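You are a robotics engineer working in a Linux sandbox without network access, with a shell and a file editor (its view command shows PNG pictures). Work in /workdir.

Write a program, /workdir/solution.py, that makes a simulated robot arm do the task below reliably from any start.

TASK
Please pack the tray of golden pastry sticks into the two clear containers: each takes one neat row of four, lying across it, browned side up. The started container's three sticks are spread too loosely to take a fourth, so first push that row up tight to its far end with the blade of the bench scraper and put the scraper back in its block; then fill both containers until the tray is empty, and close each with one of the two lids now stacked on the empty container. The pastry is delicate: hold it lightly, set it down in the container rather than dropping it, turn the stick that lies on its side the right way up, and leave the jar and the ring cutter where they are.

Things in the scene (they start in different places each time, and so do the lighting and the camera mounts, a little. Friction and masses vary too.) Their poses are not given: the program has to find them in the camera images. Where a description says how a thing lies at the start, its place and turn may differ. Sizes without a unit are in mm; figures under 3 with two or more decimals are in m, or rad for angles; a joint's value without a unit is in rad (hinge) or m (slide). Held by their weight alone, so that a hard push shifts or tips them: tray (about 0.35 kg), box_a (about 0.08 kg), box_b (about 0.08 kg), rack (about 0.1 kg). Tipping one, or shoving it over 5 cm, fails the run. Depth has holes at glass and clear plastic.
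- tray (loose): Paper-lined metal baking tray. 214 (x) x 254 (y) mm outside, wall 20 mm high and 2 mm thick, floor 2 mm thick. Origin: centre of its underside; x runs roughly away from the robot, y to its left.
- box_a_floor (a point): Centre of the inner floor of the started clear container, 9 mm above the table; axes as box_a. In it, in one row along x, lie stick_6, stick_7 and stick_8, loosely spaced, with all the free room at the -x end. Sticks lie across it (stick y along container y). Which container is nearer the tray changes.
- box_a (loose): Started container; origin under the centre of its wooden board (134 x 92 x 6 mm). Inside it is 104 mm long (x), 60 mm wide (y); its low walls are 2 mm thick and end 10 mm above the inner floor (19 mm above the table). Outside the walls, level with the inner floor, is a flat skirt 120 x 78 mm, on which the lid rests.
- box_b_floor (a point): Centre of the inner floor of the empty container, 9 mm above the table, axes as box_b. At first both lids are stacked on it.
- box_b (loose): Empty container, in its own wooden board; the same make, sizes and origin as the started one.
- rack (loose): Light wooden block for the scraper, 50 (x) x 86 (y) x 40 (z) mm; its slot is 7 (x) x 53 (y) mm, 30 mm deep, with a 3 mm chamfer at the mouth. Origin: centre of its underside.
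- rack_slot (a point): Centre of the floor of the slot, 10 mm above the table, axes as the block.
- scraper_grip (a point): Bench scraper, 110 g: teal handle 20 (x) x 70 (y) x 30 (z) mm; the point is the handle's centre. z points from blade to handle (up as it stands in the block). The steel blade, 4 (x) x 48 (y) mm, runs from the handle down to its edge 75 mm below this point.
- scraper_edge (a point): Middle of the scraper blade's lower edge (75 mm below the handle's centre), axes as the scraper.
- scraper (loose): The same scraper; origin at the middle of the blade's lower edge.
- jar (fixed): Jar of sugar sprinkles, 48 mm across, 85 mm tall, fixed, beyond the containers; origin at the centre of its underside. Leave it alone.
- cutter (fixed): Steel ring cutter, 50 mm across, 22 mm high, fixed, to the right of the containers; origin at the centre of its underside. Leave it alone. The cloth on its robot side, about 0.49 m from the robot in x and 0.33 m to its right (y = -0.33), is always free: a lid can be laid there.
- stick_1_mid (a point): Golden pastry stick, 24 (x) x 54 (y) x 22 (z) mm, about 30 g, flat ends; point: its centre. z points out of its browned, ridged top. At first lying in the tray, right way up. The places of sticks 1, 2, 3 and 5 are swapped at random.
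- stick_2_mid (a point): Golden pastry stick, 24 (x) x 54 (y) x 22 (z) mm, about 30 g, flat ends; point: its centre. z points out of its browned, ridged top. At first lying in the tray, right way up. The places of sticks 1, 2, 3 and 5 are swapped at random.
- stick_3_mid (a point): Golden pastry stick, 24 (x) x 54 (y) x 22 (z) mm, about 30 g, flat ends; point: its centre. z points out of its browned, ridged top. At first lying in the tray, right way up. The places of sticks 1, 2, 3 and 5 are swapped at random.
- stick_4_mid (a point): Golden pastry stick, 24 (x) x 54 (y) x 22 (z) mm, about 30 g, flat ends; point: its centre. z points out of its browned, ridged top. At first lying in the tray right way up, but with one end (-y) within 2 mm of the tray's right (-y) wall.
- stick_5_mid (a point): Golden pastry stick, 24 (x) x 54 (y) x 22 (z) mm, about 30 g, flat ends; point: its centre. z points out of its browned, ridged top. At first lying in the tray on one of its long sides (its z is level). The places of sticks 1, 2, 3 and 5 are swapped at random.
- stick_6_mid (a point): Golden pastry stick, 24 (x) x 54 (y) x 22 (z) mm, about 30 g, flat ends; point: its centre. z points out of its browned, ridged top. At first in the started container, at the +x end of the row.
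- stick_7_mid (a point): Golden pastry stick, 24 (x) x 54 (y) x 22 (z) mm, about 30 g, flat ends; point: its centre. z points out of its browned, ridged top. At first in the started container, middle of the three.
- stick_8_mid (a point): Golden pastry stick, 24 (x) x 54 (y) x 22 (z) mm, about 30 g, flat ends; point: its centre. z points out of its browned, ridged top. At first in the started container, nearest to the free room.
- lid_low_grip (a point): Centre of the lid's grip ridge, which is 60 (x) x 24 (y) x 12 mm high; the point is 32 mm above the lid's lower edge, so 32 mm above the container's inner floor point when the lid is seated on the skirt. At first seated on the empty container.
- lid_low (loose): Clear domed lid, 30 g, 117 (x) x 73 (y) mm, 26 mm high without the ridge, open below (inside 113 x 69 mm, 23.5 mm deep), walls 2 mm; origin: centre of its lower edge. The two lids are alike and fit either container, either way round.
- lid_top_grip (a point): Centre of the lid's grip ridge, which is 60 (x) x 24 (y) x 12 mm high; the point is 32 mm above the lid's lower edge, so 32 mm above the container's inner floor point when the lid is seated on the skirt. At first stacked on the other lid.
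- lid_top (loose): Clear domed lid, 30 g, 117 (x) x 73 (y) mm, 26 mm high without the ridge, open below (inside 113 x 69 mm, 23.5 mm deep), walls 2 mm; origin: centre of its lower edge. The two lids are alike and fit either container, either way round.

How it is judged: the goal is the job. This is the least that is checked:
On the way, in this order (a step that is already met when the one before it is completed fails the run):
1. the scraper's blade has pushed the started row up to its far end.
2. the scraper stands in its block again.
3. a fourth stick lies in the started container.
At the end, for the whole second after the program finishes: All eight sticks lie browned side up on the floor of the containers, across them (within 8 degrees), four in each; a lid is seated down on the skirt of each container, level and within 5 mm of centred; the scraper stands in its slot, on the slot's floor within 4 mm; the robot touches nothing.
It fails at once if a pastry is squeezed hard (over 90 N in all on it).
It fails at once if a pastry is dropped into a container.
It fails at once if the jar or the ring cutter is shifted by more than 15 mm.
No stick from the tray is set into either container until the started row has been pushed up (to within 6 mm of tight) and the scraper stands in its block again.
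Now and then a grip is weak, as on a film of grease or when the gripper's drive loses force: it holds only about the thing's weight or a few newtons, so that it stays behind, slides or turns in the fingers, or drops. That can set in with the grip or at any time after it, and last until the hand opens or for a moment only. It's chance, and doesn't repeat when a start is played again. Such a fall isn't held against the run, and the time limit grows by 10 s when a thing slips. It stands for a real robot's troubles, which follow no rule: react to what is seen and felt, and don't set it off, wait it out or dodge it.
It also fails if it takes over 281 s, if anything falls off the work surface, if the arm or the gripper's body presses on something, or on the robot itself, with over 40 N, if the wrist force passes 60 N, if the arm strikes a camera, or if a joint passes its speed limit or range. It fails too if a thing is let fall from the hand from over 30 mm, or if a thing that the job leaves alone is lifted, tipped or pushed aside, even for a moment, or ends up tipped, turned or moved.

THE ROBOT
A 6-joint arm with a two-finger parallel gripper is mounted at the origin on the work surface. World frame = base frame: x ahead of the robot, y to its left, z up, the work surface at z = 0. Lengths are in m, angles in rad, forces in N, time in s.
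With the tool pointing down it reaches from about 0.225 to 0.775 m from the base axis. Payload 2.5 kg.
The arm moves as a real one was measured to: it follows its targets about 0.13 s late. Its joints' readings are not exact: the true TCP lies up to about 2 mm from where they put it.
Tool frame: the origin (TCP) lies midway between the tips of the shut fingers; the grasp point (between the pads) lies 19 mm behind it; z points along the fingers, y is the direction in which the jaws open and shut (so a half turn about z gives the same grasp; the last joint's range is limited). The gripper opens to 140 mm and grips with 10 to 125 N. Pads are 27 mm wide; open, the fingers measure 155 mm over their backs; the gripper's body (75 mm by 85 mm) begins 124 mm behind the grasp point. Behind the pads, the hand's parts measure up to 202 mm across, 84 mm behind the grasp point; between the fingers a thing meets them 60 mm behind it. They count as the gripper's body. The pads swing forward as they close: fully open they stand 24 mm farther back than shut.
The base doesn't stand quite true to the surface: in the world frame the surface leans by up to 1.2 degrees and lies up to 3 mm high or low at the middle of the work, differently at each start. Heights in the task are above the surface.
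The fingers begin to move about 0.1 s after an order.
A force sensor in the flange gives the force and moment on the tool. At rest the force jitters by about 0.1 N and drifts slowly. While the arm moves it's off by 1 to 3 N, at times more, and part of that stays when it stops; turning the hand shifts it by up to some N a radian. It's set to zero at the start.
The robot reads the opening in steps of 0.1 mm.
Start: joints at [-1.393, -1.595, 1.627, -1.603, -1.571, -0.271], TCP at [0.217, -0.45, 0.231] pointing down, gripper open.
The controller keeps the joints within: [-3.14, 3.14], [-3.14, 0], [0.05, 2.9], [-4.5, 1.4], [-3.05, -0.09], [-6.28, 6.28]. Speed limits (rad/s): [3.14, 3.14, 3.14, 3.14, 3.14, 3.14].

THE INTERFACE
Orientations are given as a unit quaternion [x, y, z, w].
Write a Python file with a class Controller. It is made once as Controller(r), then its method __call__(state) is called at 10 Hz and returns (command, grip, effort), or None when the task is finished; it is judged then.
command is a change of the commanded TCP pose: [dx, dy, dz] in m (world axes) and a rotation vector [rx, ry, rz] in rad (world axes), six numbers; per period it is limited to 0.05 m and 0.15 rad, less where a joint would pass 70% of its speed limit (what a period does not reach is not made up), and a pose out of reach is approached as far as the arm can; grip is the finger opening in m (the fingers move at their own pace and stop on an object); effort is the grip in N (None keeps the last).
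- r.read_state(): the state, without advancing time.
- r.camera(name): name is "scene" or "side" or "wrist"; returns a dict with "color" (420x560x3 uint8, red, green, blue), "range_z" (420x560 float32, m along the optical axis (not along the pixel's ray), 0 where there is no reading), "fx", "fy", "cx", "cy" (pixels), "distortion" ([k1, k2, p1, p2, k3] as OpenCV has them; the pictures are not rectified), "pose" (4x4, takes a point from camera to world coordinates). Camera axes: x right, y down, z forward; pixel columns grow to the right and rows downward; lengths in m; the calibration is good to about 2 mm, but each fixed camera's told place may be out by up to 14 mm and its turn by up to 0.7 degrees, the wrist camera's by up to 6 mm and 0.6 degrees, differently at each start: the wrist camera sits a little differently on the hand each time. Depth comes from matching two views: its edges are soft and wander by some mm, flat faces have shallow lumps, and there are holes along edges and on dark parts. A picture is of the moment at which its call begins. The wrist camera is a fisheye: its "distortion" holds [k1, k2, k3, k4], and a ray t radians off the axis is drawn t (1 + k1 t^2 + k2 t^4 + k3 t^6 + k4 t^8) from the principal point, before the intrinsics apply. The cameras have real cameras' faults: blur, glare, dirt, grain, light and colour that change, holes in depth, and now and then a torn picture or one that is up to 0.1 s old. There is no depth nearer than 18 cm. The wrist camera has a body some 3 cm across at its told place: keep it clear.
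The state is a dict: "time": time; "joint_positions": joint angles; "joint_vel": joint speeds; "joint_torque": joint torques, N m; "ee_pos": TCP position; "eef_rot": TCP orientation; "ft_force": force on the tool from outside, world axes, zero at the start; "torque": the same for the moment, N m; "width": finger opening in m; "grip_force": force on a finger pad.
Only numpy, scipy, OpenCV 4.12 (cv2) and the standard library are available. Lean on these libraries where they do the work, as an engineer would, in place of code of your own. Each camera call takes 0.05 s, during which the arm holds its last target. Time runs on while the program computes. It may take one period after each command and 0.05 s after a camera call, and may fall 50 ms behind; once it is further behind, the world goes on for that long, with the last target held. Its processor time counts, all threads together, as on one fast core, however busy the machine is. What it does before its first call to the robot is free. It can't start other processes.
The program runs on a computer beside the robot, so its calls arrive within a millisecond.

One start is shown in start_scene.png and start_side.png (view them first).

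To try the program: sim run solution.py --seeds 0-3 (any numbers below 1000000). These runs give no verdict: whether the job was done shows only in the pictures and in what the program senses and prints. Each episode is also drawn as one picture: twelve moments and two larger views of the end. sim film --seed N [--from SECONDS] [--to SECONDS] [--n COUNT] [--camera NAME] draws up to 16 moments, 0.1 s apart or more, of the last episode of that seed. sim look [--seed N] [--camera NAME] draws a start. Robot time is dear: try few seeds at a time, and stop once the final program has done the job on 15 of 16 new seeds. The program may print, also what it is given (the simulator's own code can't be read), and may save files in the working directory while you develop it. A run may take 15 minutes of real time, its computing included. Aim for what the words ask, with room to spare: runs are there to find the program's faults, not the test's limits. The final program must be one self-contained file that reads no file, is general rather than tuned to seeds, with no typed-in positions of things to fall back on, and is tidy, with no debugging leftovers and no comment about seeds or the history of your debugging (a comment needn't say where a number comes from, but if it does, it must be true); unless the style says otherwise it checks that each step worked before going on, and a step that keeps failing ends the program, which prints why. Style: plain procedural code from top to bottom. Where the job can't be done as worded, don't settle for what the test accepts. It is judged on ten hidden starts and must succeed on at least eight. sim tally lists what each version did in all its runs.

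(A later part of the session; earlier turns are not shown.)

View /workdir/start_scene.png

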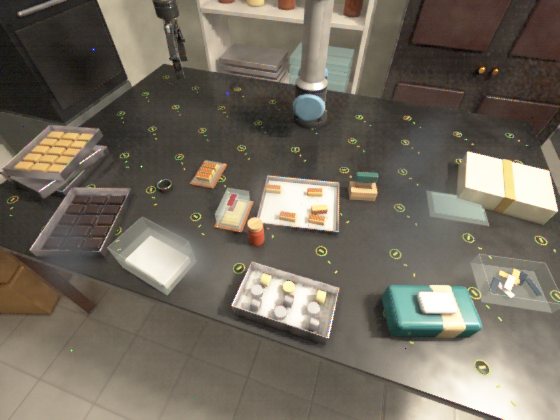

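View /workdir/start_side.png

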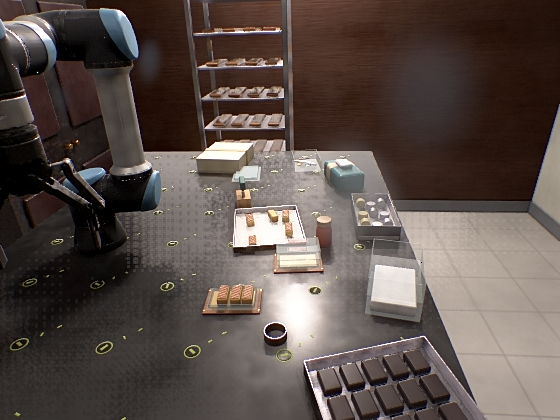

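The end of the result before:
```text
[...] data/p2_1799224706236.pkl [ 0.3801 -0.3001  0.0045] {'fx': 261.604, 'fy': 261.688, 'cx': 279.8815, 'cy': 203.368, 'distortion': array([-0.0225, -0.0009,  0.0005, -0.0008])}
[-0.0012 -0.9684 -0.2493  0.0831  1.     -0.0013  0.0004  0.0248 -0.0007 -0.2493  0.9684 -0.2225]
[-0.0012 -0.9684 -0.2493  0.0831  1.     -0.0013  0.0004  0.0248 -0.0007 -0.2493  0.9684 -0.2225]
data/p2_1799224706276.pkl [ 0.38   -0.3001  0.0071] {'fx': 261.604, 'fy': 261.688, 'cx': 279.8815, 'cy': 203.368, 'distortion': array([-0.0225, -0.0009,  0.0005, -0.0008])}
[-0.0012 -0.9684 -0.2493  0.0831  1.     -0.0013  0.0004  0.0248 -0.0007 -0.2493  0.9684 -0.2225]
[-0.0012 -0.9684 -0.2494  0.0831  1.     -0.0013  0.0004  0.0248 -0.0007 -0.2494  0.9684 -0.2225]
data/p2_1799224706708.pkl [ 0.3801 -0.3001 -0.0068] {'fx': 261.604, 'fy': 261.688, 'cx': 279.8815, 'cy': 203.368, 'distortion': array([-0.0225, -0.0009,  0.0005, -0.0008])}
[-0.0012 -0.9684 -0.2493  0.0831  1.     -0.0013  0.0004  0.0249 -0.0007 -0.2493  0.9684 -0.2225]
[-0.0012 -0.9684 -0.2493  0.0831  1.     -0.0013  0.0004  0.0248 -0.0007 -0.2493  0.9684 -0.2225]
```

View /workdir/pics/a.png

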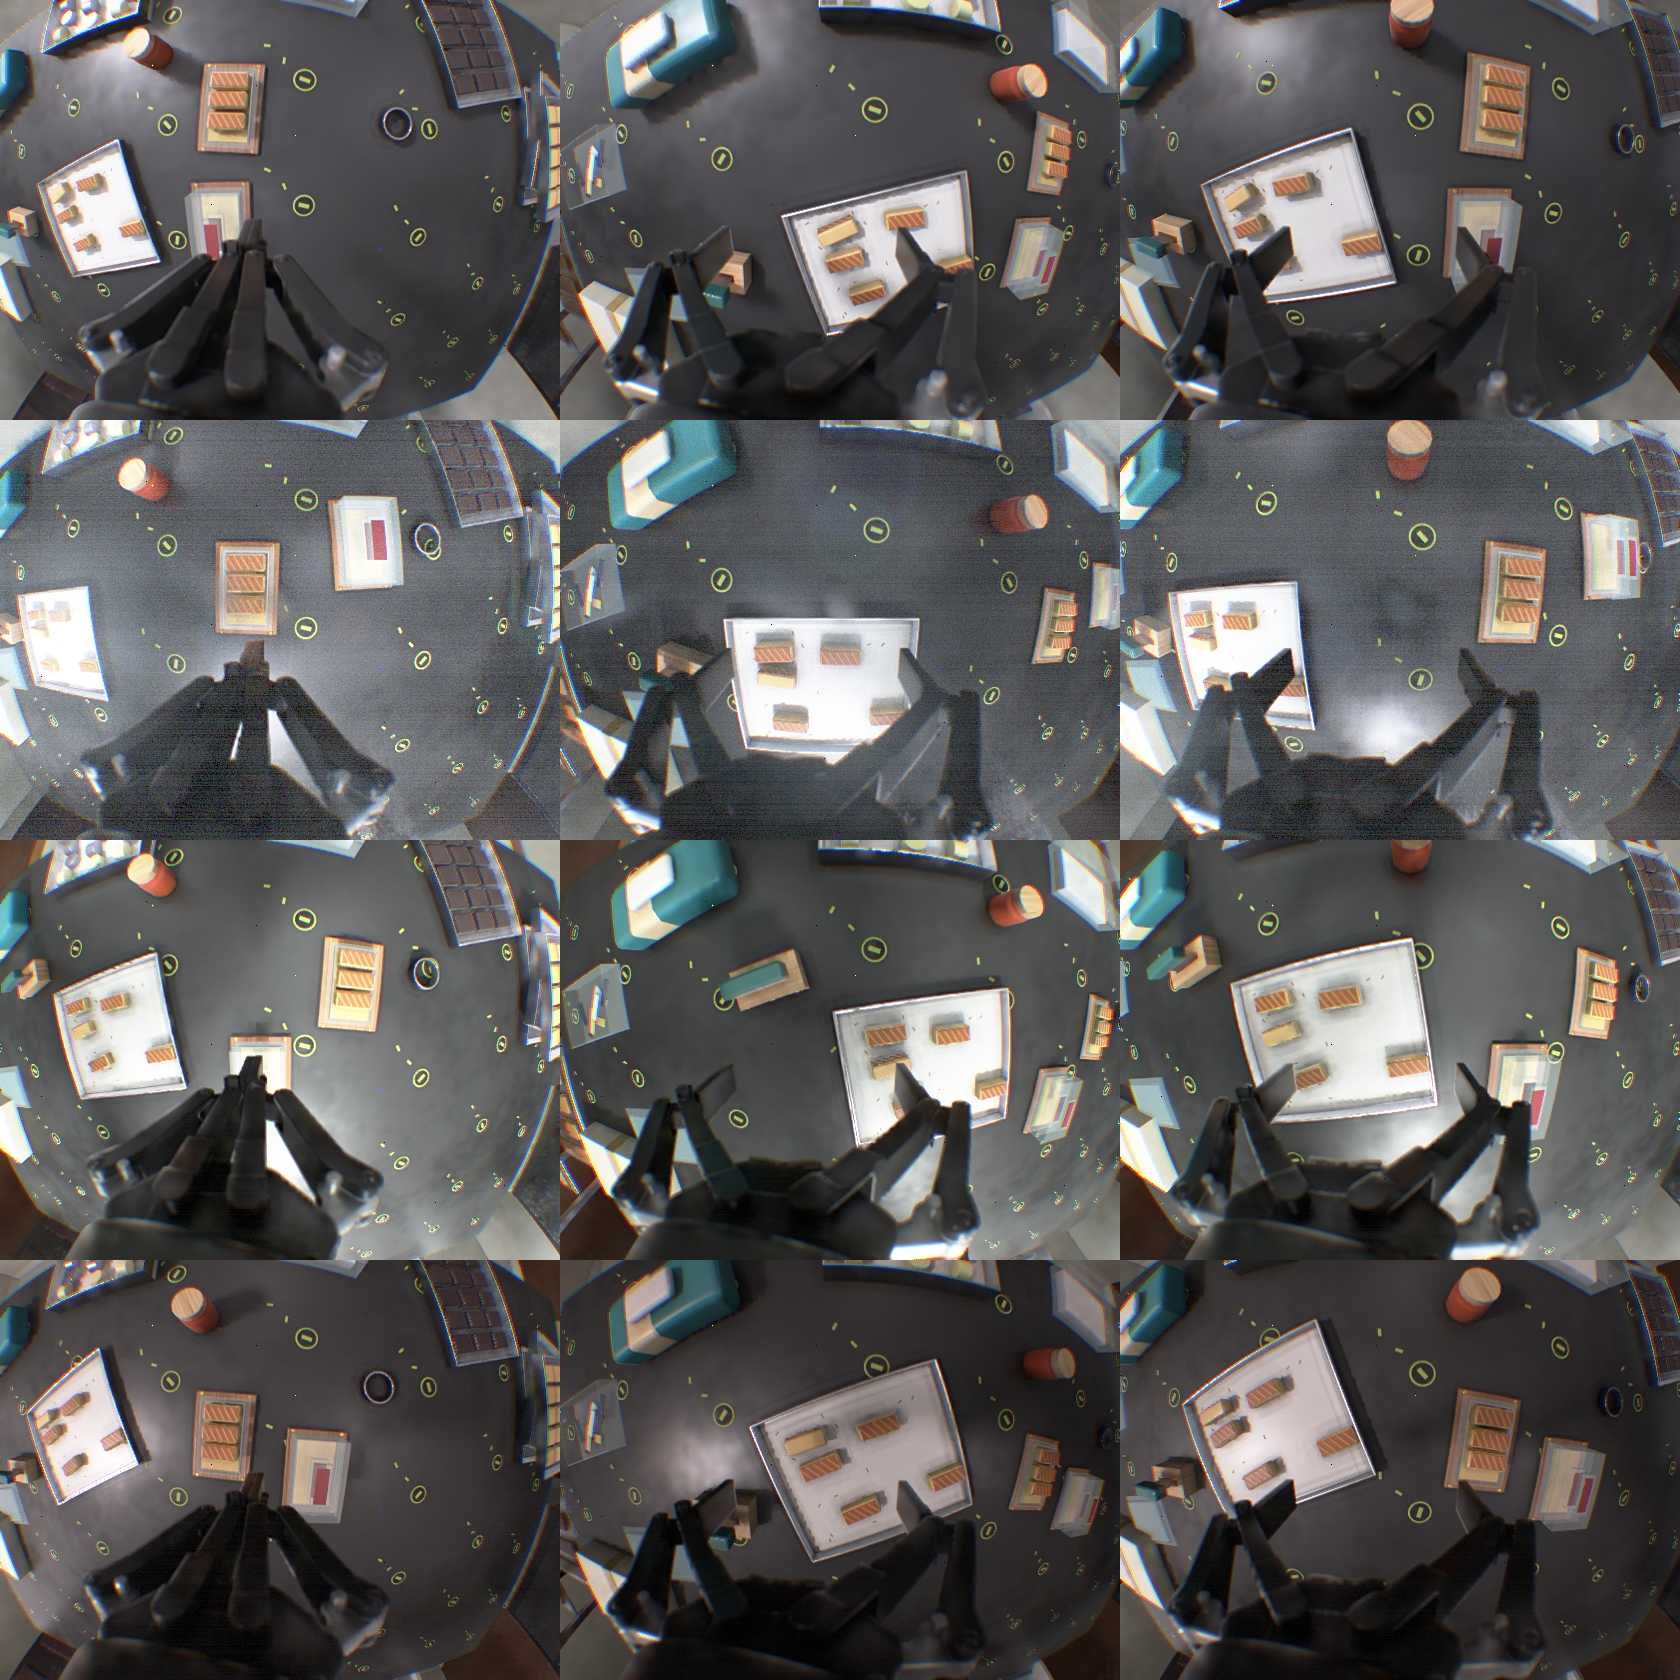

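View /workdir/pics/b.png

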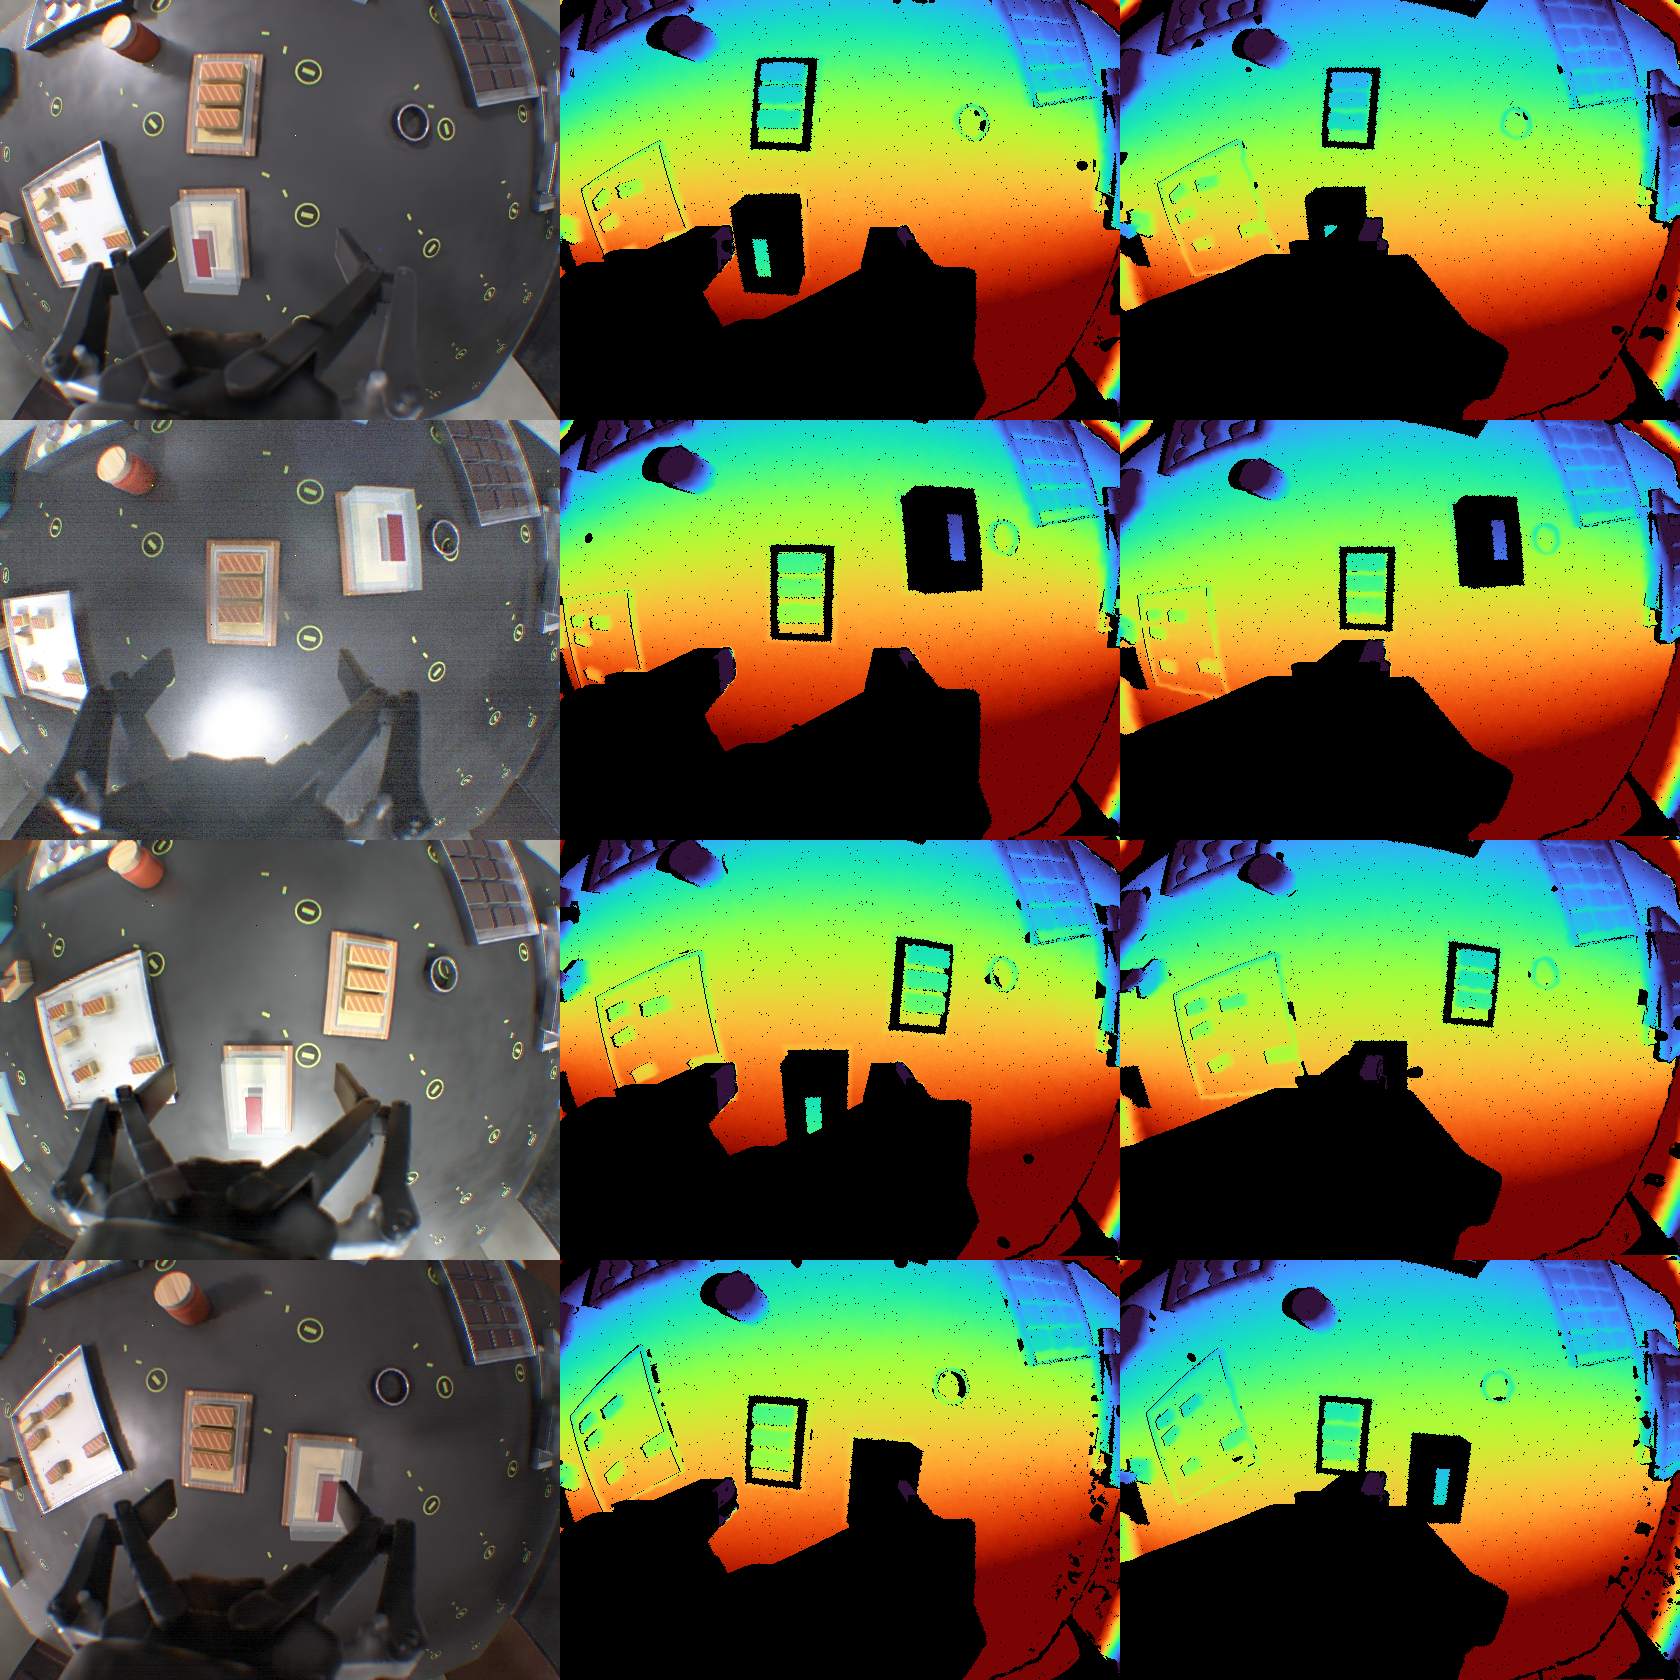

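```bash
cd /workdir; cat > dev/cal0.py <<'E'
import pickle,sys,glob,cv2,numpy as np,time
from scipy.spatial.transform import Rotation as R
from scipy.optimize import least_squares
np.set_printoptions(precision=2,suppress=True,linewidth=150)
def pose(st):
    T=np.eye(4); T[:3,:3]=R.from_quat(st['eef_rot']).as_matrix(); T[:3,3]=st['ee_pos']; return T
def se3(v):
    T=np.eye(4); T[:3,:3]=R.from_rotvec(v[3:]).as_matrix(); T[:3,3]=v[:3]; return T
def app(T,p): return p@T[:3,:3].T+T[:3,3]
inv=np.linalg.inv
K=np.array([[261.604,0,279.8815],[0,261.688,203.368],[0,0,1]]);Dk=np.array([-0.0225, -0.0009,  0.0005, -0.0008])
def rays(uv):
    x=cv2.fisheye.undistortPoints(uv.reshape(-1,1,2).astype(float),K,Dk).reshape(uv.shape); return np.concatenate([x,np.ones(x.shape[:-1]+(1,))],-1)
def proj(p):
    r=np.hypot(p[...,0],p[...,1])+1e-9; t=np.arctan2(r,p[...,2]); t2=t*t
    s=t*(1+t2*(Dk[0]+t2*(Dk[1]+t2*(Dk[2]+t2*Dk[3]))))/r
    return np.stack([K[0,0]*s*p[...,0]+K[0,2],K[1,1]*s*p[...,1]+K[1,2]],-1)
uv=np.stack(np.meshgrid(np.arange(560.),np.arange(420.)),-1); RAY=rays(uv); CEN=np.hypot(uv[...,0]-280,uv[...,1]-203)<250
def plane(P):
    m=(np.abs(P[:,2])<.03); 
    for th in (.008,.004,.002,.002):
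        A=np.c_[P[m,:2],np.ones(m.sum())]; c=np.linalg.lstsq(A,P[m,2],rcond=None)[0]; e=P[:,2]-P[:,:2]@c[:2]-c[2]; m=np.abs(e)<th
    return c,e,m
if __name__=='__main__':
  rows=[]
  for f in sorted(glob.glob('data/p2*')):
    D={d['name']:d for d in pickle.load(open(f,'rb'))}
    print(f,D['touch']['st']['ee_pos']*1e3); row=[]
    for k in ('start','c-90','c0','c90','d90','b2','tray','tray2','low'):
        c=D[k]['cam']; ok=(c['range_z']>0)&CEN; P=app(c['pose'],RAY[ok]*c['range_z'][ok][:,None])
        co,e,m=plane(P); print(k,co[:2]*57.3,(co@[.38,-.3,1])*1e3,(co@[*c['pose'][:2,3],1])*1e3,e[m].std()*1e3)
        if k in('c0','tray','tray2'):
            E=np.zeros((420,560));E[ok]=e; im=cv2.applyColorMap(np.clip(E/.003*127+127,0,255).astype(np.uint8),cv2.COLORMAP_TURBO); im[~ok]=0; row.append(im)
    rows.append(np.hstack(row))
  cv2.imwrite('pics/a.png',np.vstack(rows[:3]))
E
python3 dev/cal0.py
```

View /workdir/pics/a.png

```text
data/p2_1799224705567.pkl [ 380.07 -300.15   -8.37]
start [1.29 0.36] -7.315886047821036 -12.142542617739672 0.9015998759038885
c-90 [1.6  0.42] -8.935880028221975 -5.783901612573765 0.8410772740339042
c0 [1.11 0.46] -7.814826458430337 -2.881037442156457 0.8807210747366433
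c90 [ 1.14 -0.01] -6.799500894358331 -3.951028192506966 0.8634928746740265
d90 [1.16 0.08] -5.58411518528226 -1.9019542406971142 0.9156764276605026
b2 [1.1  0.38] -7.348659058249574 -3.4731568319221107 0.8086245949452252
tray [1.09 0.58] -8.685083133162651 -1.5289201858651977 0.8962823546226912
tray2 [1.09 0.58] -8.687705947347183 -1.522661509800292 0.8984182703197303
low [1.06 0.33] -7.325423551187077 -5.9365086648704795 0.7133726702398939
data/p2_1799224706236.pkl [ 380.07 -300.11    4.54]
start [-0.74  0.2 ] 10.675589420652136 11.788857163390835 0.8798462343105159
c-90 [-0.44  0.31] 8.97330188813701 8.606343594702544 0.8249302992106675
c0 [-0.86  0.24] 10.157253321621926 7.641533503511447 0.8462095593719346
c90 [-0.74 -0.2 ] 10.998597799803052 8.318674994977998 0.8267406019401543
d90 [-0.71  0.02] 11.511852263902291 9.879714903462173 0.9257443173777189
b2 [-0.85  0.15] 10.002388432416032 6.9716594790948605 0.7836650029132396
tray [-0.84  0.35] 9.047381724097901 8.04434642496077 0.8236314633756214
tray2 [-0.84  0.35] 9.065122849946139 8.043236141740538 0.8240376268117425
low [-0.91  0.12] 9.286773906056027 7.912058166437893 0.6925420706139394
data/p2_1799224706276.pkl [ 380.04 -300.13    7.06]
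start [-0.66 -0.24] -1.8316185837561292 0.8788123191118252 0.8905750680210673
c-90 [-0.36 -0.12] -2.1981560098220956 -2.9380103456706768 0.8392333145399938
c0 [-0.7  -0.23] -1.023632694432564 -4.001813982578196 0.8797308968601821
c90 [-0.52 -0.52] -0.706459232852133 -4.147253108661556 0.8862960248039274
d90 [-0.48 -0.47] 0.5534048010572395 -4.9912429120618205 0.8961479995948514
b2 [-0.74 -0.28] -0.5249320898681694 -3.112413781253444 0.8225124959338863
tray [-0.71 -0.11] -1.044647385592008 -4.184281364067789 0.9281623012030336
tray2 [-0.71 -0.11] -1.0484719732672807 -4.183814645366157 0.9285051830384682
low [-0.75 -0.35] -0.196080965397946 -1.1332082260117784 0.7023445730314944
data/p2_1799224706708.pkl [ 380.07 -300.15   -6.76]
start [-0.06  0.71] -10.905767242669873 -13.670175915715914 0.8994921650421679
c-90 [0.14 0.88] -10.239672383859647 -8.992319122400806 0.8386346428121326
c0 [0.15 0.8 ] -9.927189790897677 -7.634443888691297 0.8780909128007565
c90 [0.29 0.81] -10.493097566065705 -6.454589698413905 0.85355981466729
d90 [0.34 0.97] -10.697929989964354 -0.8249302808858439 0.9396973911562736
b2 [0.14 0.72] -10.278556463406801 -9.840259941675262 0.8054090894435746
tray [0.16 0.94] -9.946365419536333 -4.048867411200565 0.9070710945575442
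tray2 [0.16 0.94] -9.965621480170055 -4.055056551046172 0.9093372090266824
low [0.09 0.68] -10.16391119814504 -10.32496732233354 0.7115382419240641
```

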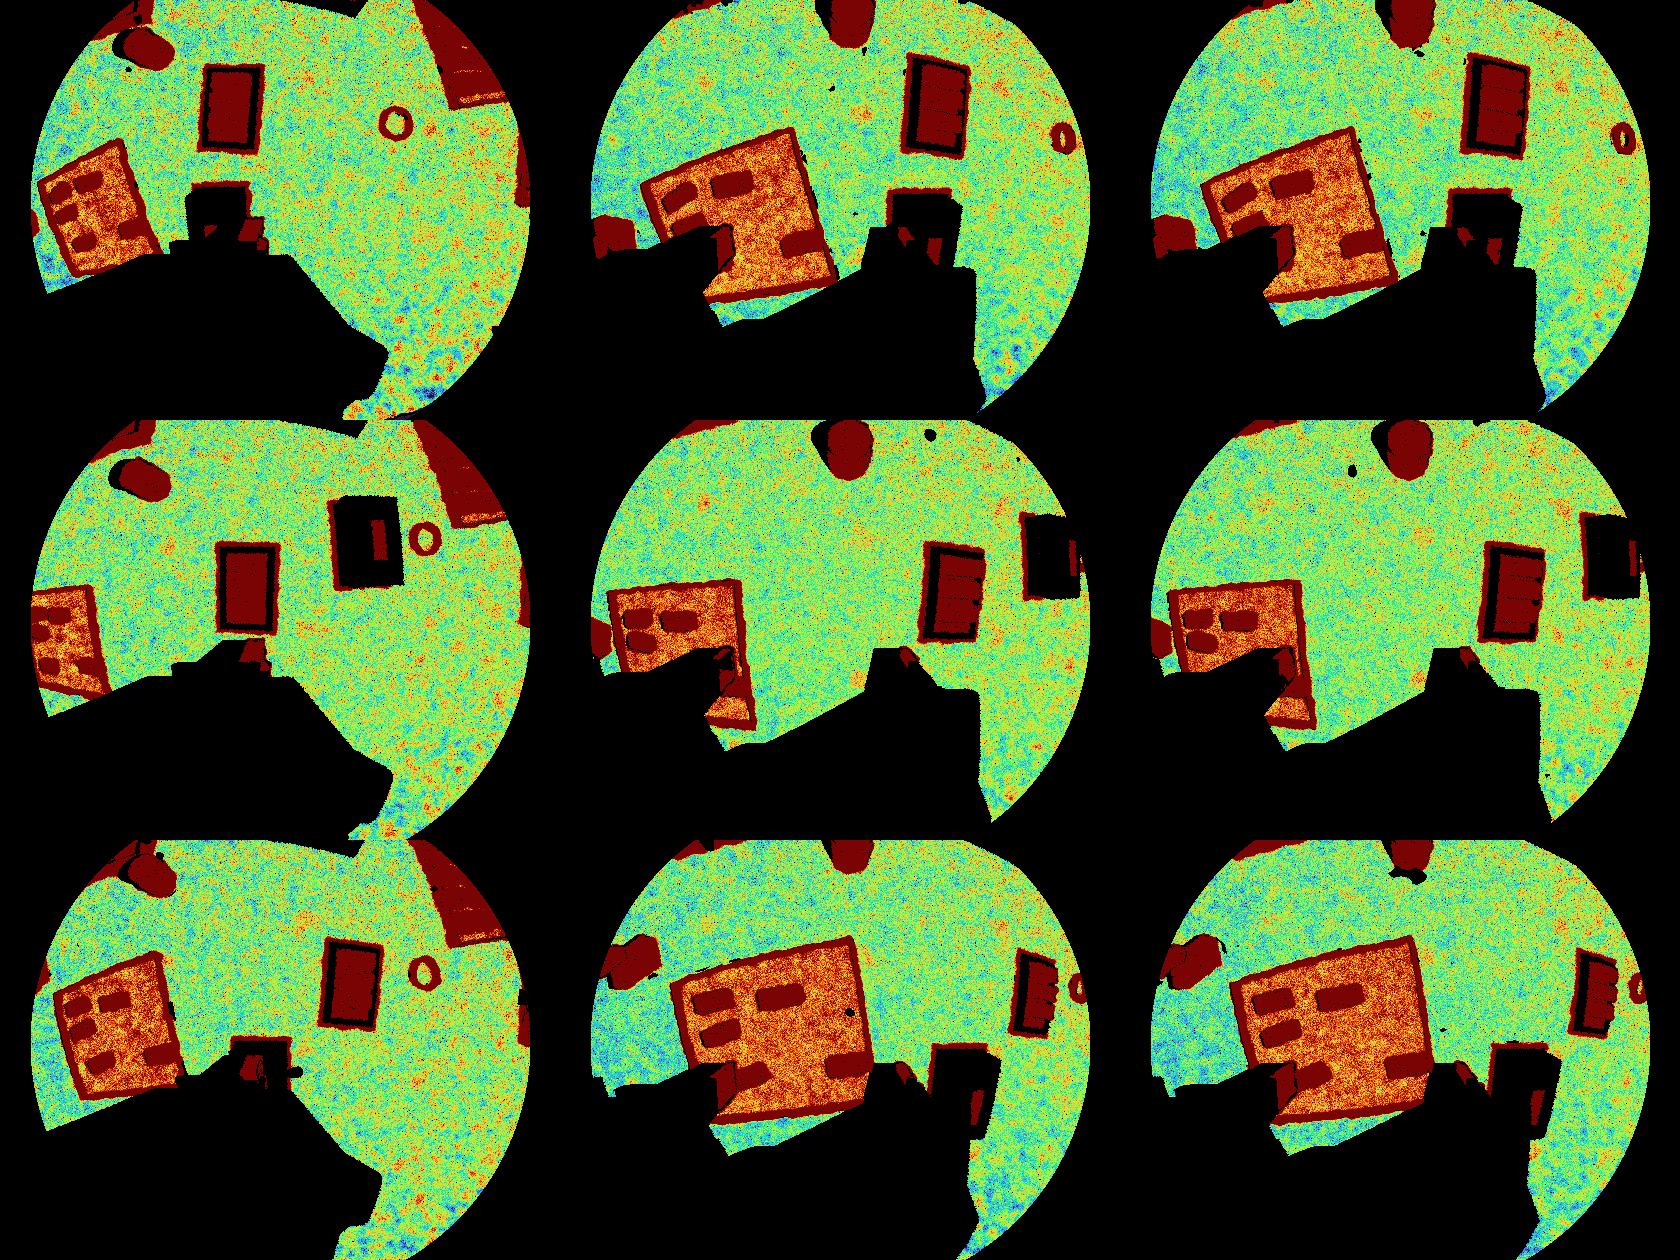

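```bash
cd /workdir; cat > dev/cal1.py <<'E'
from cal0 import *
import cal0
def frame(c):
    n=np.array([-c[0],-c[1],1]);n/=np.linalg.norm(n); x=np.array([1,0,c[0]]);x/=np.linalg.norm(x)
    T=np.eye(4);T[:3,:3]=np.c_[x,np.cross(n,x),n];T[2,3]=c[2];return T
def fk(q):
    d=[.1625,0,0,.1333,.0997,.0996];a=[0,-.425,-.3922,0,0,0];al=[np.pi/2,0,0,np.pi/2,-np.pi/2,0]
    T=np.diag([-1.,-1,1,1])
    for i in range(6):
        c,s,ca,sa=np.cos(q[i]),np.sin(q[i]),np.cos(al[i]),np.sin(al[i])
        T=T@np.array([[c,-s*ca,s*sa,a[i]*c],[s,c*ca,-c*sa,a[i]*s],[0,sa,ca,d[i]],[0,0,0,1]])
    return T
RES=.0015
gx,gy=np.meshgrid(np.arange(.15,.95,RES),np.arange(-.6,.55,RES),indexing='ij'); G=np.stack([gx,gy,0*gx],-1)
def prep(d):
    c=d['cam']; ok=(c['range_z']>0)&CEN; Pc=RAY*c['range_z'][...,None]; P=app(c['pose'],Pc[ok]); co,e,m=plane(P)
    E=np.ones((420,560),np.float32);E[ok]=np.abs(e); 
    good=cv2.erode(cv2.medianBlur((E<.004).astype(np.uint8),5),np.ones((5,5)))
    C=inv(frame(co))@c['pose']; mp=proj(app(inv(C),G)).astype(np.float32)
    g=c['color'].astype(np.float32)[...,:2].mean(-1)
    o=cv2.remap(g,mp,None,cv2.INTER_LINEAR); v=cv2.remap(good,mp,None,cv2.INTER_NEAREST)
    o=cv2.GaussianBlur(o,(0,0),1)-cv2.GaussianBlur(o,(0,0),5)
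    v&=(np.hypot(gx-C[0,3],gy-C[1,3])<C[2,3]*1.0)
    pts=Pc[ok][m]; pts=pts[np.random.default_rng(0).choice(len(pts),400)]
    return dict(o=o,v=cv2.erode(v,np.ones((21,21))),C=C,T=pose(d['st']),pts=pts,co=co,q=d['st']['joint_positions'])
def match(a,b):
    out=[];h=12;s=14
    m=a['v']&b['v']; m[:h+s]=0;m[-h-s-1:]=0;m[:,:h+s]=0;m[:,-h-s-1:]=0
    en=cv2.GaussianBlur(a['o']**2,(0,0),5)
    pk=np.argwhere((en==cv2.dilate(en,np.ones((21,21))))&(m>0))
    for i,j in pk:
        sc=cv2.matchTemplate(b['o'][i-h-s:i+h+s+1,j-h-s:j+h+s+1],a['o'][i-h:i+h+1,j-h:j+h+1],cv2.TM_CCOEFF_NORMED)
        u,v=np.unravel_index(sc.argmax(),sc.shape)
        if sc[u,v]<.8 or min(u,v)==0 or max(u,v)==2*s: continue
        f=lambda l,c,r:.5*(l-r)/(l-2*c+r)
        du=u-s+f(*sc[u-1:u+2,v]);dv=v-s+f(*sc[u,v-1:v+2])
        out.append([app(inv(a['C']),G[i,j]),app(inv(b['C']),G[i,j]+[du*RES,dv*RES,0])])
    return np.array(out).reshape(-1,2,3)
def solve(V,M,X0,touch,joints,focal):
    def res(x,full=False):
        X=X0@se3(x[:6]); F=inv(frame(x[6:9])); dq=x[11:17]
        Ts=[fk(v['q']+dq)@inv(fk(v['q']))@v['T'] for v in V]
        C=[F@T@X for T in Ts]; r=[]
        def fix(p):
            rr=np.hypot(p[:,0],p[:,1]); t=np.arctan2(rr,p[:,2])*(1+x[10]); return np.c_[p[:,:2]/rr[:,None]*np.tan(t)[:,None],np.ones(len(p))]*p[:,2:]
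        def hit(C,p): d=fix(p)@C[:3,:3].T; return C[:2,3]-d[:,:2]*(C[2,3]/d[:,2:])
        for (i,j),m in M.items(): r.append((hit(C[i],m[:,0])-hit(C[j],m[:,1])).ravel()/.0004)
        r2=[app(c,fix(v['pts'])*(1+x[9]))[:,2]/.003 for c,v in zip(C,V)]
        Tt=fk(touch['joint_positions']+dq)@inv(fk(touch['joint_positions']))@pose(touch)
        r3=np.r_[((F@Tt)[2,3]+.0003)/.0002,x[:3]/.006,x[3:6]/.01,x[9]/.01,x[10]/(.005 if focal else 1e-6),dq/(.001 if joints else 1e-7)]
        if full: return np.concatenate(r)*.4,[q.mean()*3 for q in r2]
        return np.concatenate(r+r2+[r3])
    x0=np.zeros(17);x0[6:9]=V[0]['co']
    s=least_squares(res,x0,loss='soft_l1',x_scale=1e-3); a,b=res(s.x,True)
    print(' t',s.x[:3]*1e3,'r',s.x[3:6]*57.3,'pl',s.x[6:8]*57.3,'ds%%,f%% %s'%(s.x[9:11]*100),'dq',s.x[11:]*57.3,'n',len(a)//2,'mad %.2f'%(np.median(abs(a))*1.48),np.array(b),'tcp',(app(X0@se3(s.x[:6])@inv(X0),np.zeros(3)))*1e3)
if __name__=='__main__':
  for f in sorted(glob.glob('data/p2*')):
    D={d['name']:d for d in pickle.load(open(f,'rb'))}; print(f)
    print((inv(fk(D['c0']['st']['joint_positions']))@pose(D['c0']['st']))[:3].ravel()*1e3,(inv(fk(D['rack']['st']['joint_positions']))@pose(D['rack']['st']))[:3,3]*1e3)
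    X0=inv(pose(D['c0']['st']))@D['c0']['cam']['pose']
    for names in (['c-90','c0','c90','d90','d0'],['start','c-90','c0','c90','d90','d0','rack','tray','b2','low']):
        V=[prep(D[k]) for k in names]
        M={(i,j):match(V[i],V[j]) for i in range(len(V)) for j in range(i)}; M={k:v for k,v in M.items() if len(v)}
        for jn,fo in((0,0),(0,1),(1,1)): solve(V,M,X0,D['touch']['st'],jn,fo)
E
time python3 dev/cal1.py
```

```text
data/p2_1799224705567.pkl
[    0.    1000.       0.      -0.54 -1000.       0.      -0.      -0.46    -0.      -0.    1000.     243.72] [ -0.7    0.07 243.71]
 t [-1.73  0.06  0.44] r [0.23 0.2  0.13] pl [1.38 0.29] ds%,f% [-0.19  0.  ] dq [-0.  0.  0.  0.  0.  0.] n 77 mad 0.17 [-0.04  0.05 -0.23  0.23  0.01] tcp [ 0.74 -0.95  0.83]
 t [-1.7   0.14  1.06] r [0.24 0.2  0.13] pl [1.37 0.29] ds%,f% [-0.35  0.11] dq [-0.  0.  0.  0.  0.  0.] n 77 mad 0.16 [-0.05  0.05 -0.23  0.24  0.02] tcp [ 0.56 -0.94  1.43]
 t [-1.97  0.09  2.04] r [0.24 0.23 0.04] pl [1.2  0.35] ds%,f% [-0.61  0.09] dq [-0.    0.05  0.08  0.07  0.03 -0.  ] n 77 mad 0.13 [ 0.03  0.08 -0.04  0.03 -0.08] tcp [ 0.34 -1.04  2.4 ]
 t [-1.36 -0.73  0.65] r [0.13 0.16 0.1 ] pl [1.29 0.29] ds%,f% [-0.19  0.  ] dq [-0.  0.  0.  0. -0. -0.] n 226 mad 0.34 [ 0.62 -0.39 -0.09 -0.35  0.14 -0.1   0.    0.07 -0.1   0.24] tcp [ 1.08 -0.76  1.07]
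 t [-1.35 -0.72  0.98] r [0.13 0.15 0.1 ] pl [1.28 0.29] ds%,f% [-0.28  0.06] dq [-0.  0.  0.  0.  0. -0.] n 226 mad 0.33 [ 0.67 -0.38 -0.07 -0.34  0.15 -0.08 -0.01  0.05 -0.12  0.13] tcp [ 1.   -0.75  1.39]
 t [-1.9  -0.27  1.99] r [0.21 0.22 0.06] pl [1.1  0.34] ds%,f% [-0.51 -0.07] dq [-0.    0.08 -0.05  0.25  0.    0.  ] n 226 mad 0.17 [ 0.29 -0.01  0.04  0.    0.06  0.01 -0.13  0.02 -0.09 -0.35] tcp [ 0.57 -1.04  2.38]
data/p2_1799224706236.pkl
[    0.    1000.       0.      -0.54 -1000.       0.      -0.      -0.46    -0.      -0.    1000.     243.72] [ -0.7    0.07 243.71]
 t [-2.97 -1.07  2.12] r [0.23 0.08 0.24] pl [-0.58  0.16] ds%,f% [0.6 0. ] dq [0. 0. 0. 0. 0. 0.] n 53 mad 0.13 [-0.13  0.11 -0.29  0.39 -0.03] tcp [ 1.5  -2.72  2.72]
 t [-2.95 -1.03  2.4 ] r [0.24 0.08 0.24] pl [-0.58  0.16] ds%,f% [0.53 0.05] dq [0. 0. 0. 0. 0. 0.] n 53 mad 0.14 [-0.14  0.11 -0.29  0.4  -0.03] tcp [ 1.42 -2.72  2.99]
 t [-3.2  -1.17  3.94] r [0.24 0.1  0.17] pl [-0.85  0.22] ds%,f% [ 0.14 -0.03] dq [ 0.    0.07  0.12  0.1  -0.01  0.  ] n 53 mad 0.12 [-0.07  0.09 -0.06  0.14 -0.08] tcp [ 1.13 -2.84  4.51]
 t [-2.69 -1.77  2.33] r [0.15 0.05 0.2 ] pl [-0.66  0.15] ds%,f% [0.6 0. ] dq [ 0.  0.  0.  0. -0.  0.] n 165 mad 0.25 [ 0.59 -0.46 -0.03 -0.44  0.31 -0.13  0.15 -0.04 -0.11  0.24] tcp [ 1.8  -2.56  2.96]
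 t [-2.68 -1.77  2.49] r [0.15 0.05 0.2 ] pl [-0.66  0.15] ds%,f% [0.56 0.03] dq [ 0.  0.  0.  0. -0.  0.] n 165 mad 0.25 [ 0.62 -0.45 -0.02 -0.44  0.31 -0.12  0.14 -0.05 -0.12  0.18] tcp [ 1.76 -2.56  3.12]
 t [-3.14 -1.26  3.39] r [0.23 0.1  0.17] pl [-0.85  0.21] ds%,f% [ 0.33 -0.11] dq [ 0.    0.09 -0.04  0.24 -0.01  0.  ] n 165 mad 0.16 [ 0.26 -0.08  0.09 -0.05  0.17 -0.07 -0.02 -0.11 -0.02 -0.26] tcp [ 1.32 -2.79  3.98]
data/p2_1799224706276.pkl
[    0.    1000.       0.      -0.54 -1000.       0.      -0.      -0.46    -0.      -0.    1000.     243.72] [ -0.7    0.07 243.71]
 t [-1.01  2.59 -6.12] r [ 0.21 -0.01  0.36] pl [-0.43 -0.25] ds%,f% [-0.68  0.  ] dq [-0.  0.  0.  0.  0.  0.] n 56 mad 0.19 [-0.18  0.07 -0.2   0.28  0.03] tcp [-0.01 -1.19 -6.24]
 t [-1.    2.63 -5.9 ] r [ 0.22 -0.01  0.36] pl [-0.43 -0.25] ds%,f% [-0.73  0.04] dq [-0.  0.  0.  0.  0.  0.] n 56 mad 0.20 [-0.18  0.07 -0.2   0.28  0.03] tcp [-0.08 -1.19 -6.03]
 t [-1.23  2.55 -4.74] r [0.22 0.02 0.28] pl [-0.63 -0.19] ds%,f% [-1.04 -0.  ] dq [-0.    0.06  0.09  0.08  0.01  0.  ] n 56 mad 0.18 [-0.09  0.07  0.    0.06 -0.03] tcp [-0.32 -1.29 -4.87]
 t [-0.7  1.9 -5.8] r [ 0.13 -0.04  0.35] pl [-0.51 -0.26] ds%,f% [-0.7 -0. ] dq [-0.  0.  0.  0. -0.  0.] n 170 mad 0.34 [ 0.43 -0.5  -0.07 -0.33  0.2  -0.05  0.22  0.12 -0.14  0.18] tcp [ 0.27 -1.04 -5.88]
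 t [-0.72  1.88 -6.04] r [ 0.13 -0.04  0.35] pl [-0.51 -0.26] ds%,f% [-0.64 -0.05] dq [-0.  0.  0.  0. -0.  0.] n 170 mad 0.34 [ 0.39 -0.5  -0.09 -0.34  0.2  -0.06  0.23  0.14 -0.12  0.26] tcp [ 0.33 -1.05 -6.11]
 t [-1.12  2.31 -5.18] r [0.2  0.   0.32] pl [-0.69 -0.2 ] ds%,f% [-0.84 -0.16] dq [-0.    0.08 -0.09  0.28 -0.01  0.  ] n 170 mad 0.22 [ 0.09 -0.14  0.02 -0.    0.09  0.02  0.05  0.11 -0.07 -0.24] tcp [-0.05 -1.26 -5.27]
data/p2_1799224706708.pkl
[    0.    1000.       0.      -0.54 -1000.       0.      -0.      -0.46    -0.      -0.    1000.     243.72] [ -0.7    0.07 243.71]
 t [-2.67  4.49 -3.27] r [ 0.02 -0.03 -0.22] pl [0.23 0.94] ds%,f% [0.06 0.  ] dq [ 0.  0.  0.  0.  0. -0.] n 53 mad 0.23 [-0.09  0.08 -0.28  0.31  0.02] tcp [-3.53 -2.69 -4.28]
 t [-2.66  4.55 -2.93] r [ 0.03 -0.03 -0.22] pl [0.22 0.94] ds%,f% [-0.02  0.06] dq [ 0.  0.  0.  0.  0. -0.] n 53 mad 0.22 [-0.1   0.08 -0.28  0.31  0.03] tcp [-3.64 -2.68 -3.96]
 t [-2.89  4.44 -1.59] r [ 0.03 -0.   -0.29] pl [-0.  1.] ds%,f% [-0.35  0.01] dq [ 0.    0.06  0.1   0.09  0.01 -0.  ] n 53 mad 0.20 [-0.01  0.08 -0.07  0.09 -0.05] tcp [-3.89 -2.78 -2.63]
 t [-2.3   3.81 -3.07] r [-0.06 -0.07 -0.26] pl [0.14 0.94] ds%,f% [0.07 0.  ] dq [ 0.  0.  0.  0.  0. -0.] n 149 mad 0.36 [ 0.54 -0.41 -0.08 -0.43  0.18 -0.1   0.14  0.   -0.06  0.35] tcp [-3.26 -2.47 -4.07]
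 t [-2.3   3.82 -2.94] r [-0.06 -0.07 -0.26] pl [0.14 0.93] ds%,f% [0.04 0.03] dq [ 0.  0.  0.  0.  0. -0.] n 149 mad 0.37 [ 0.56 -0.4  -0.07 -0.43  0.19 -0.09  0.13 -0.01 -0.07  0.31] tcp [-3.3  -2.47 -3.94]
 t [-2.83  4.23 -2.01] r [ 0.01 -0.01 -0.28] pl [-0.06  1.  ] ds%,f% [-0.2  -0.13] dq [ 0.    0.12  0.    0.18 -0.01 -0.  ] n 149 mad 0.21 [ 0.19 -0.03  0.04 -0.05  0.09 -0.01 -0.05  0.01 -0.03 -0.21] tcp [-3.68 -2.75 -3.02]

real	0m22.743s
user	1m19.921s
sys	0m0.803s
```

```bash
cd /workdir; cat > dev/z.py <<'E'
from cal0 import *
fs=sorted(glob.glob('data/p2*'))
def crop(f,k,u,v,r=70,s=4):
    D={d['name']:d for d in pickle.load(open(fs[f],'rb'))}; c=D[k]['cam']
    ok=(c['range_z']>0)&CEN; P=app(c['pose'],RAY[ok]*c['range_z'][ok][:,None]); co,e,m=plane(P); E=np.zeros((420,560));E[ok]=e
    im=cv2.applyColorMap(np.clip(E/.036*255,0,255).astype(np.uint8),cv2.COLORMAP_TURBO); im[~ok]=0
    g=lambda a,i:cv2.resize(a[v-r:v+r,u-r:u+r],None,fx=s,fy=s,interpolation=i)
    return g(c['color'][...,::-1],cv2.INTER_CUBIC),g(im,cv2.INTER_NEAREST)
L=[crop(0,'b1',225,105),crop(0,'rack',290,240),crop(2,'tray',180,180)]
L2=[crop(1,'b2',250,125),crop(2,'rack',205,140),crop(1,'rack',240,250)]
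cv2.imwrite('pics/a.png',np.vstack([np.hstack([l[i] for l in LL]) for LL in (L,L2) for i in (0,1)][:3]))
E
python3 dev/z.py
```

View /workdir/pics/a.png

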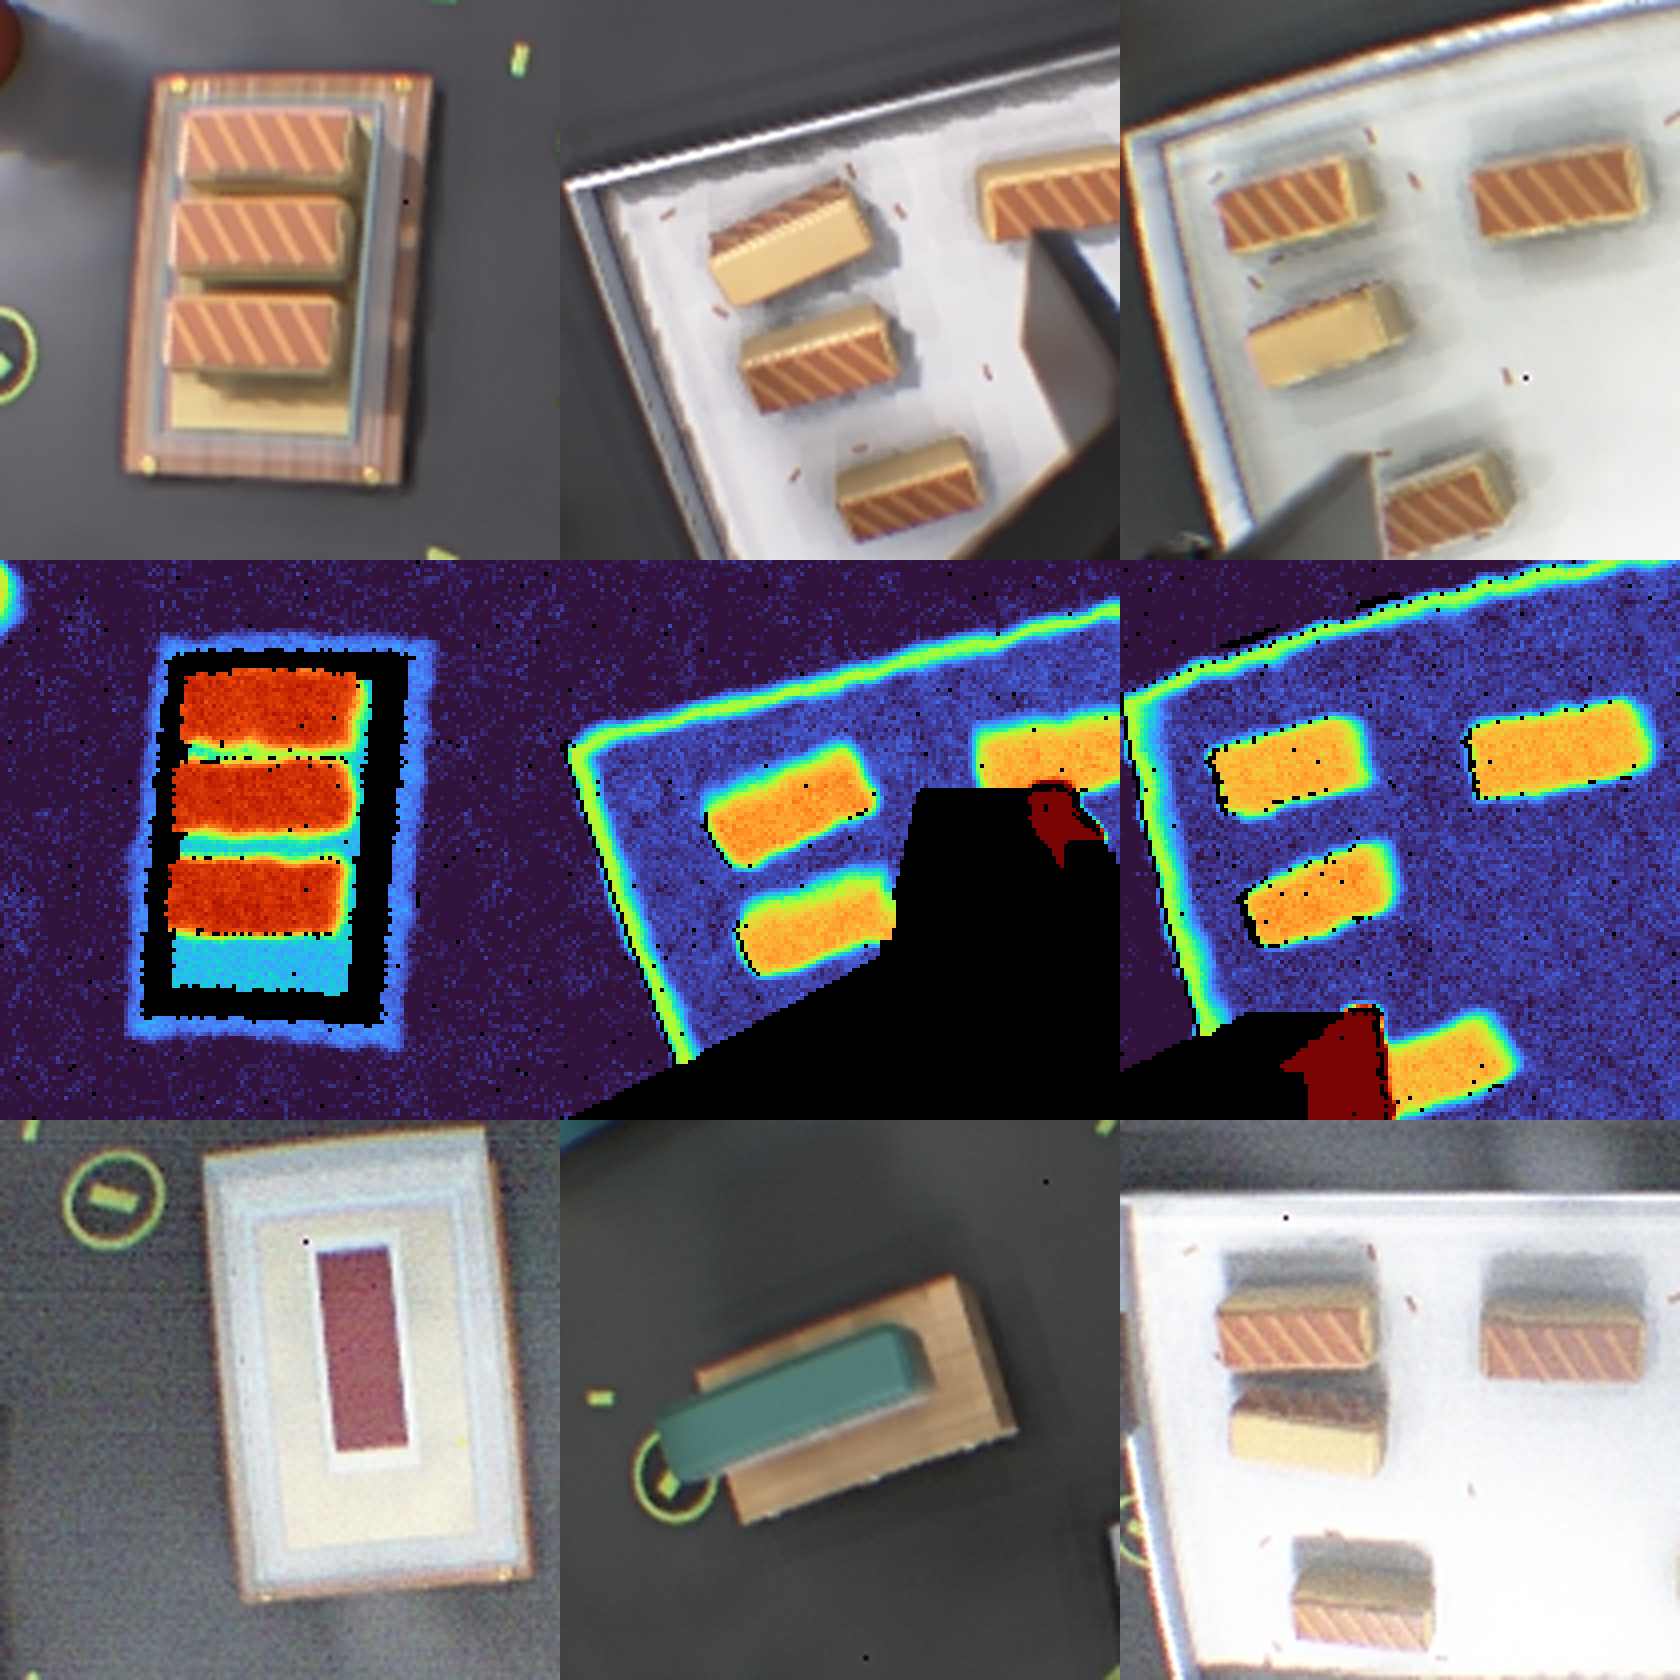

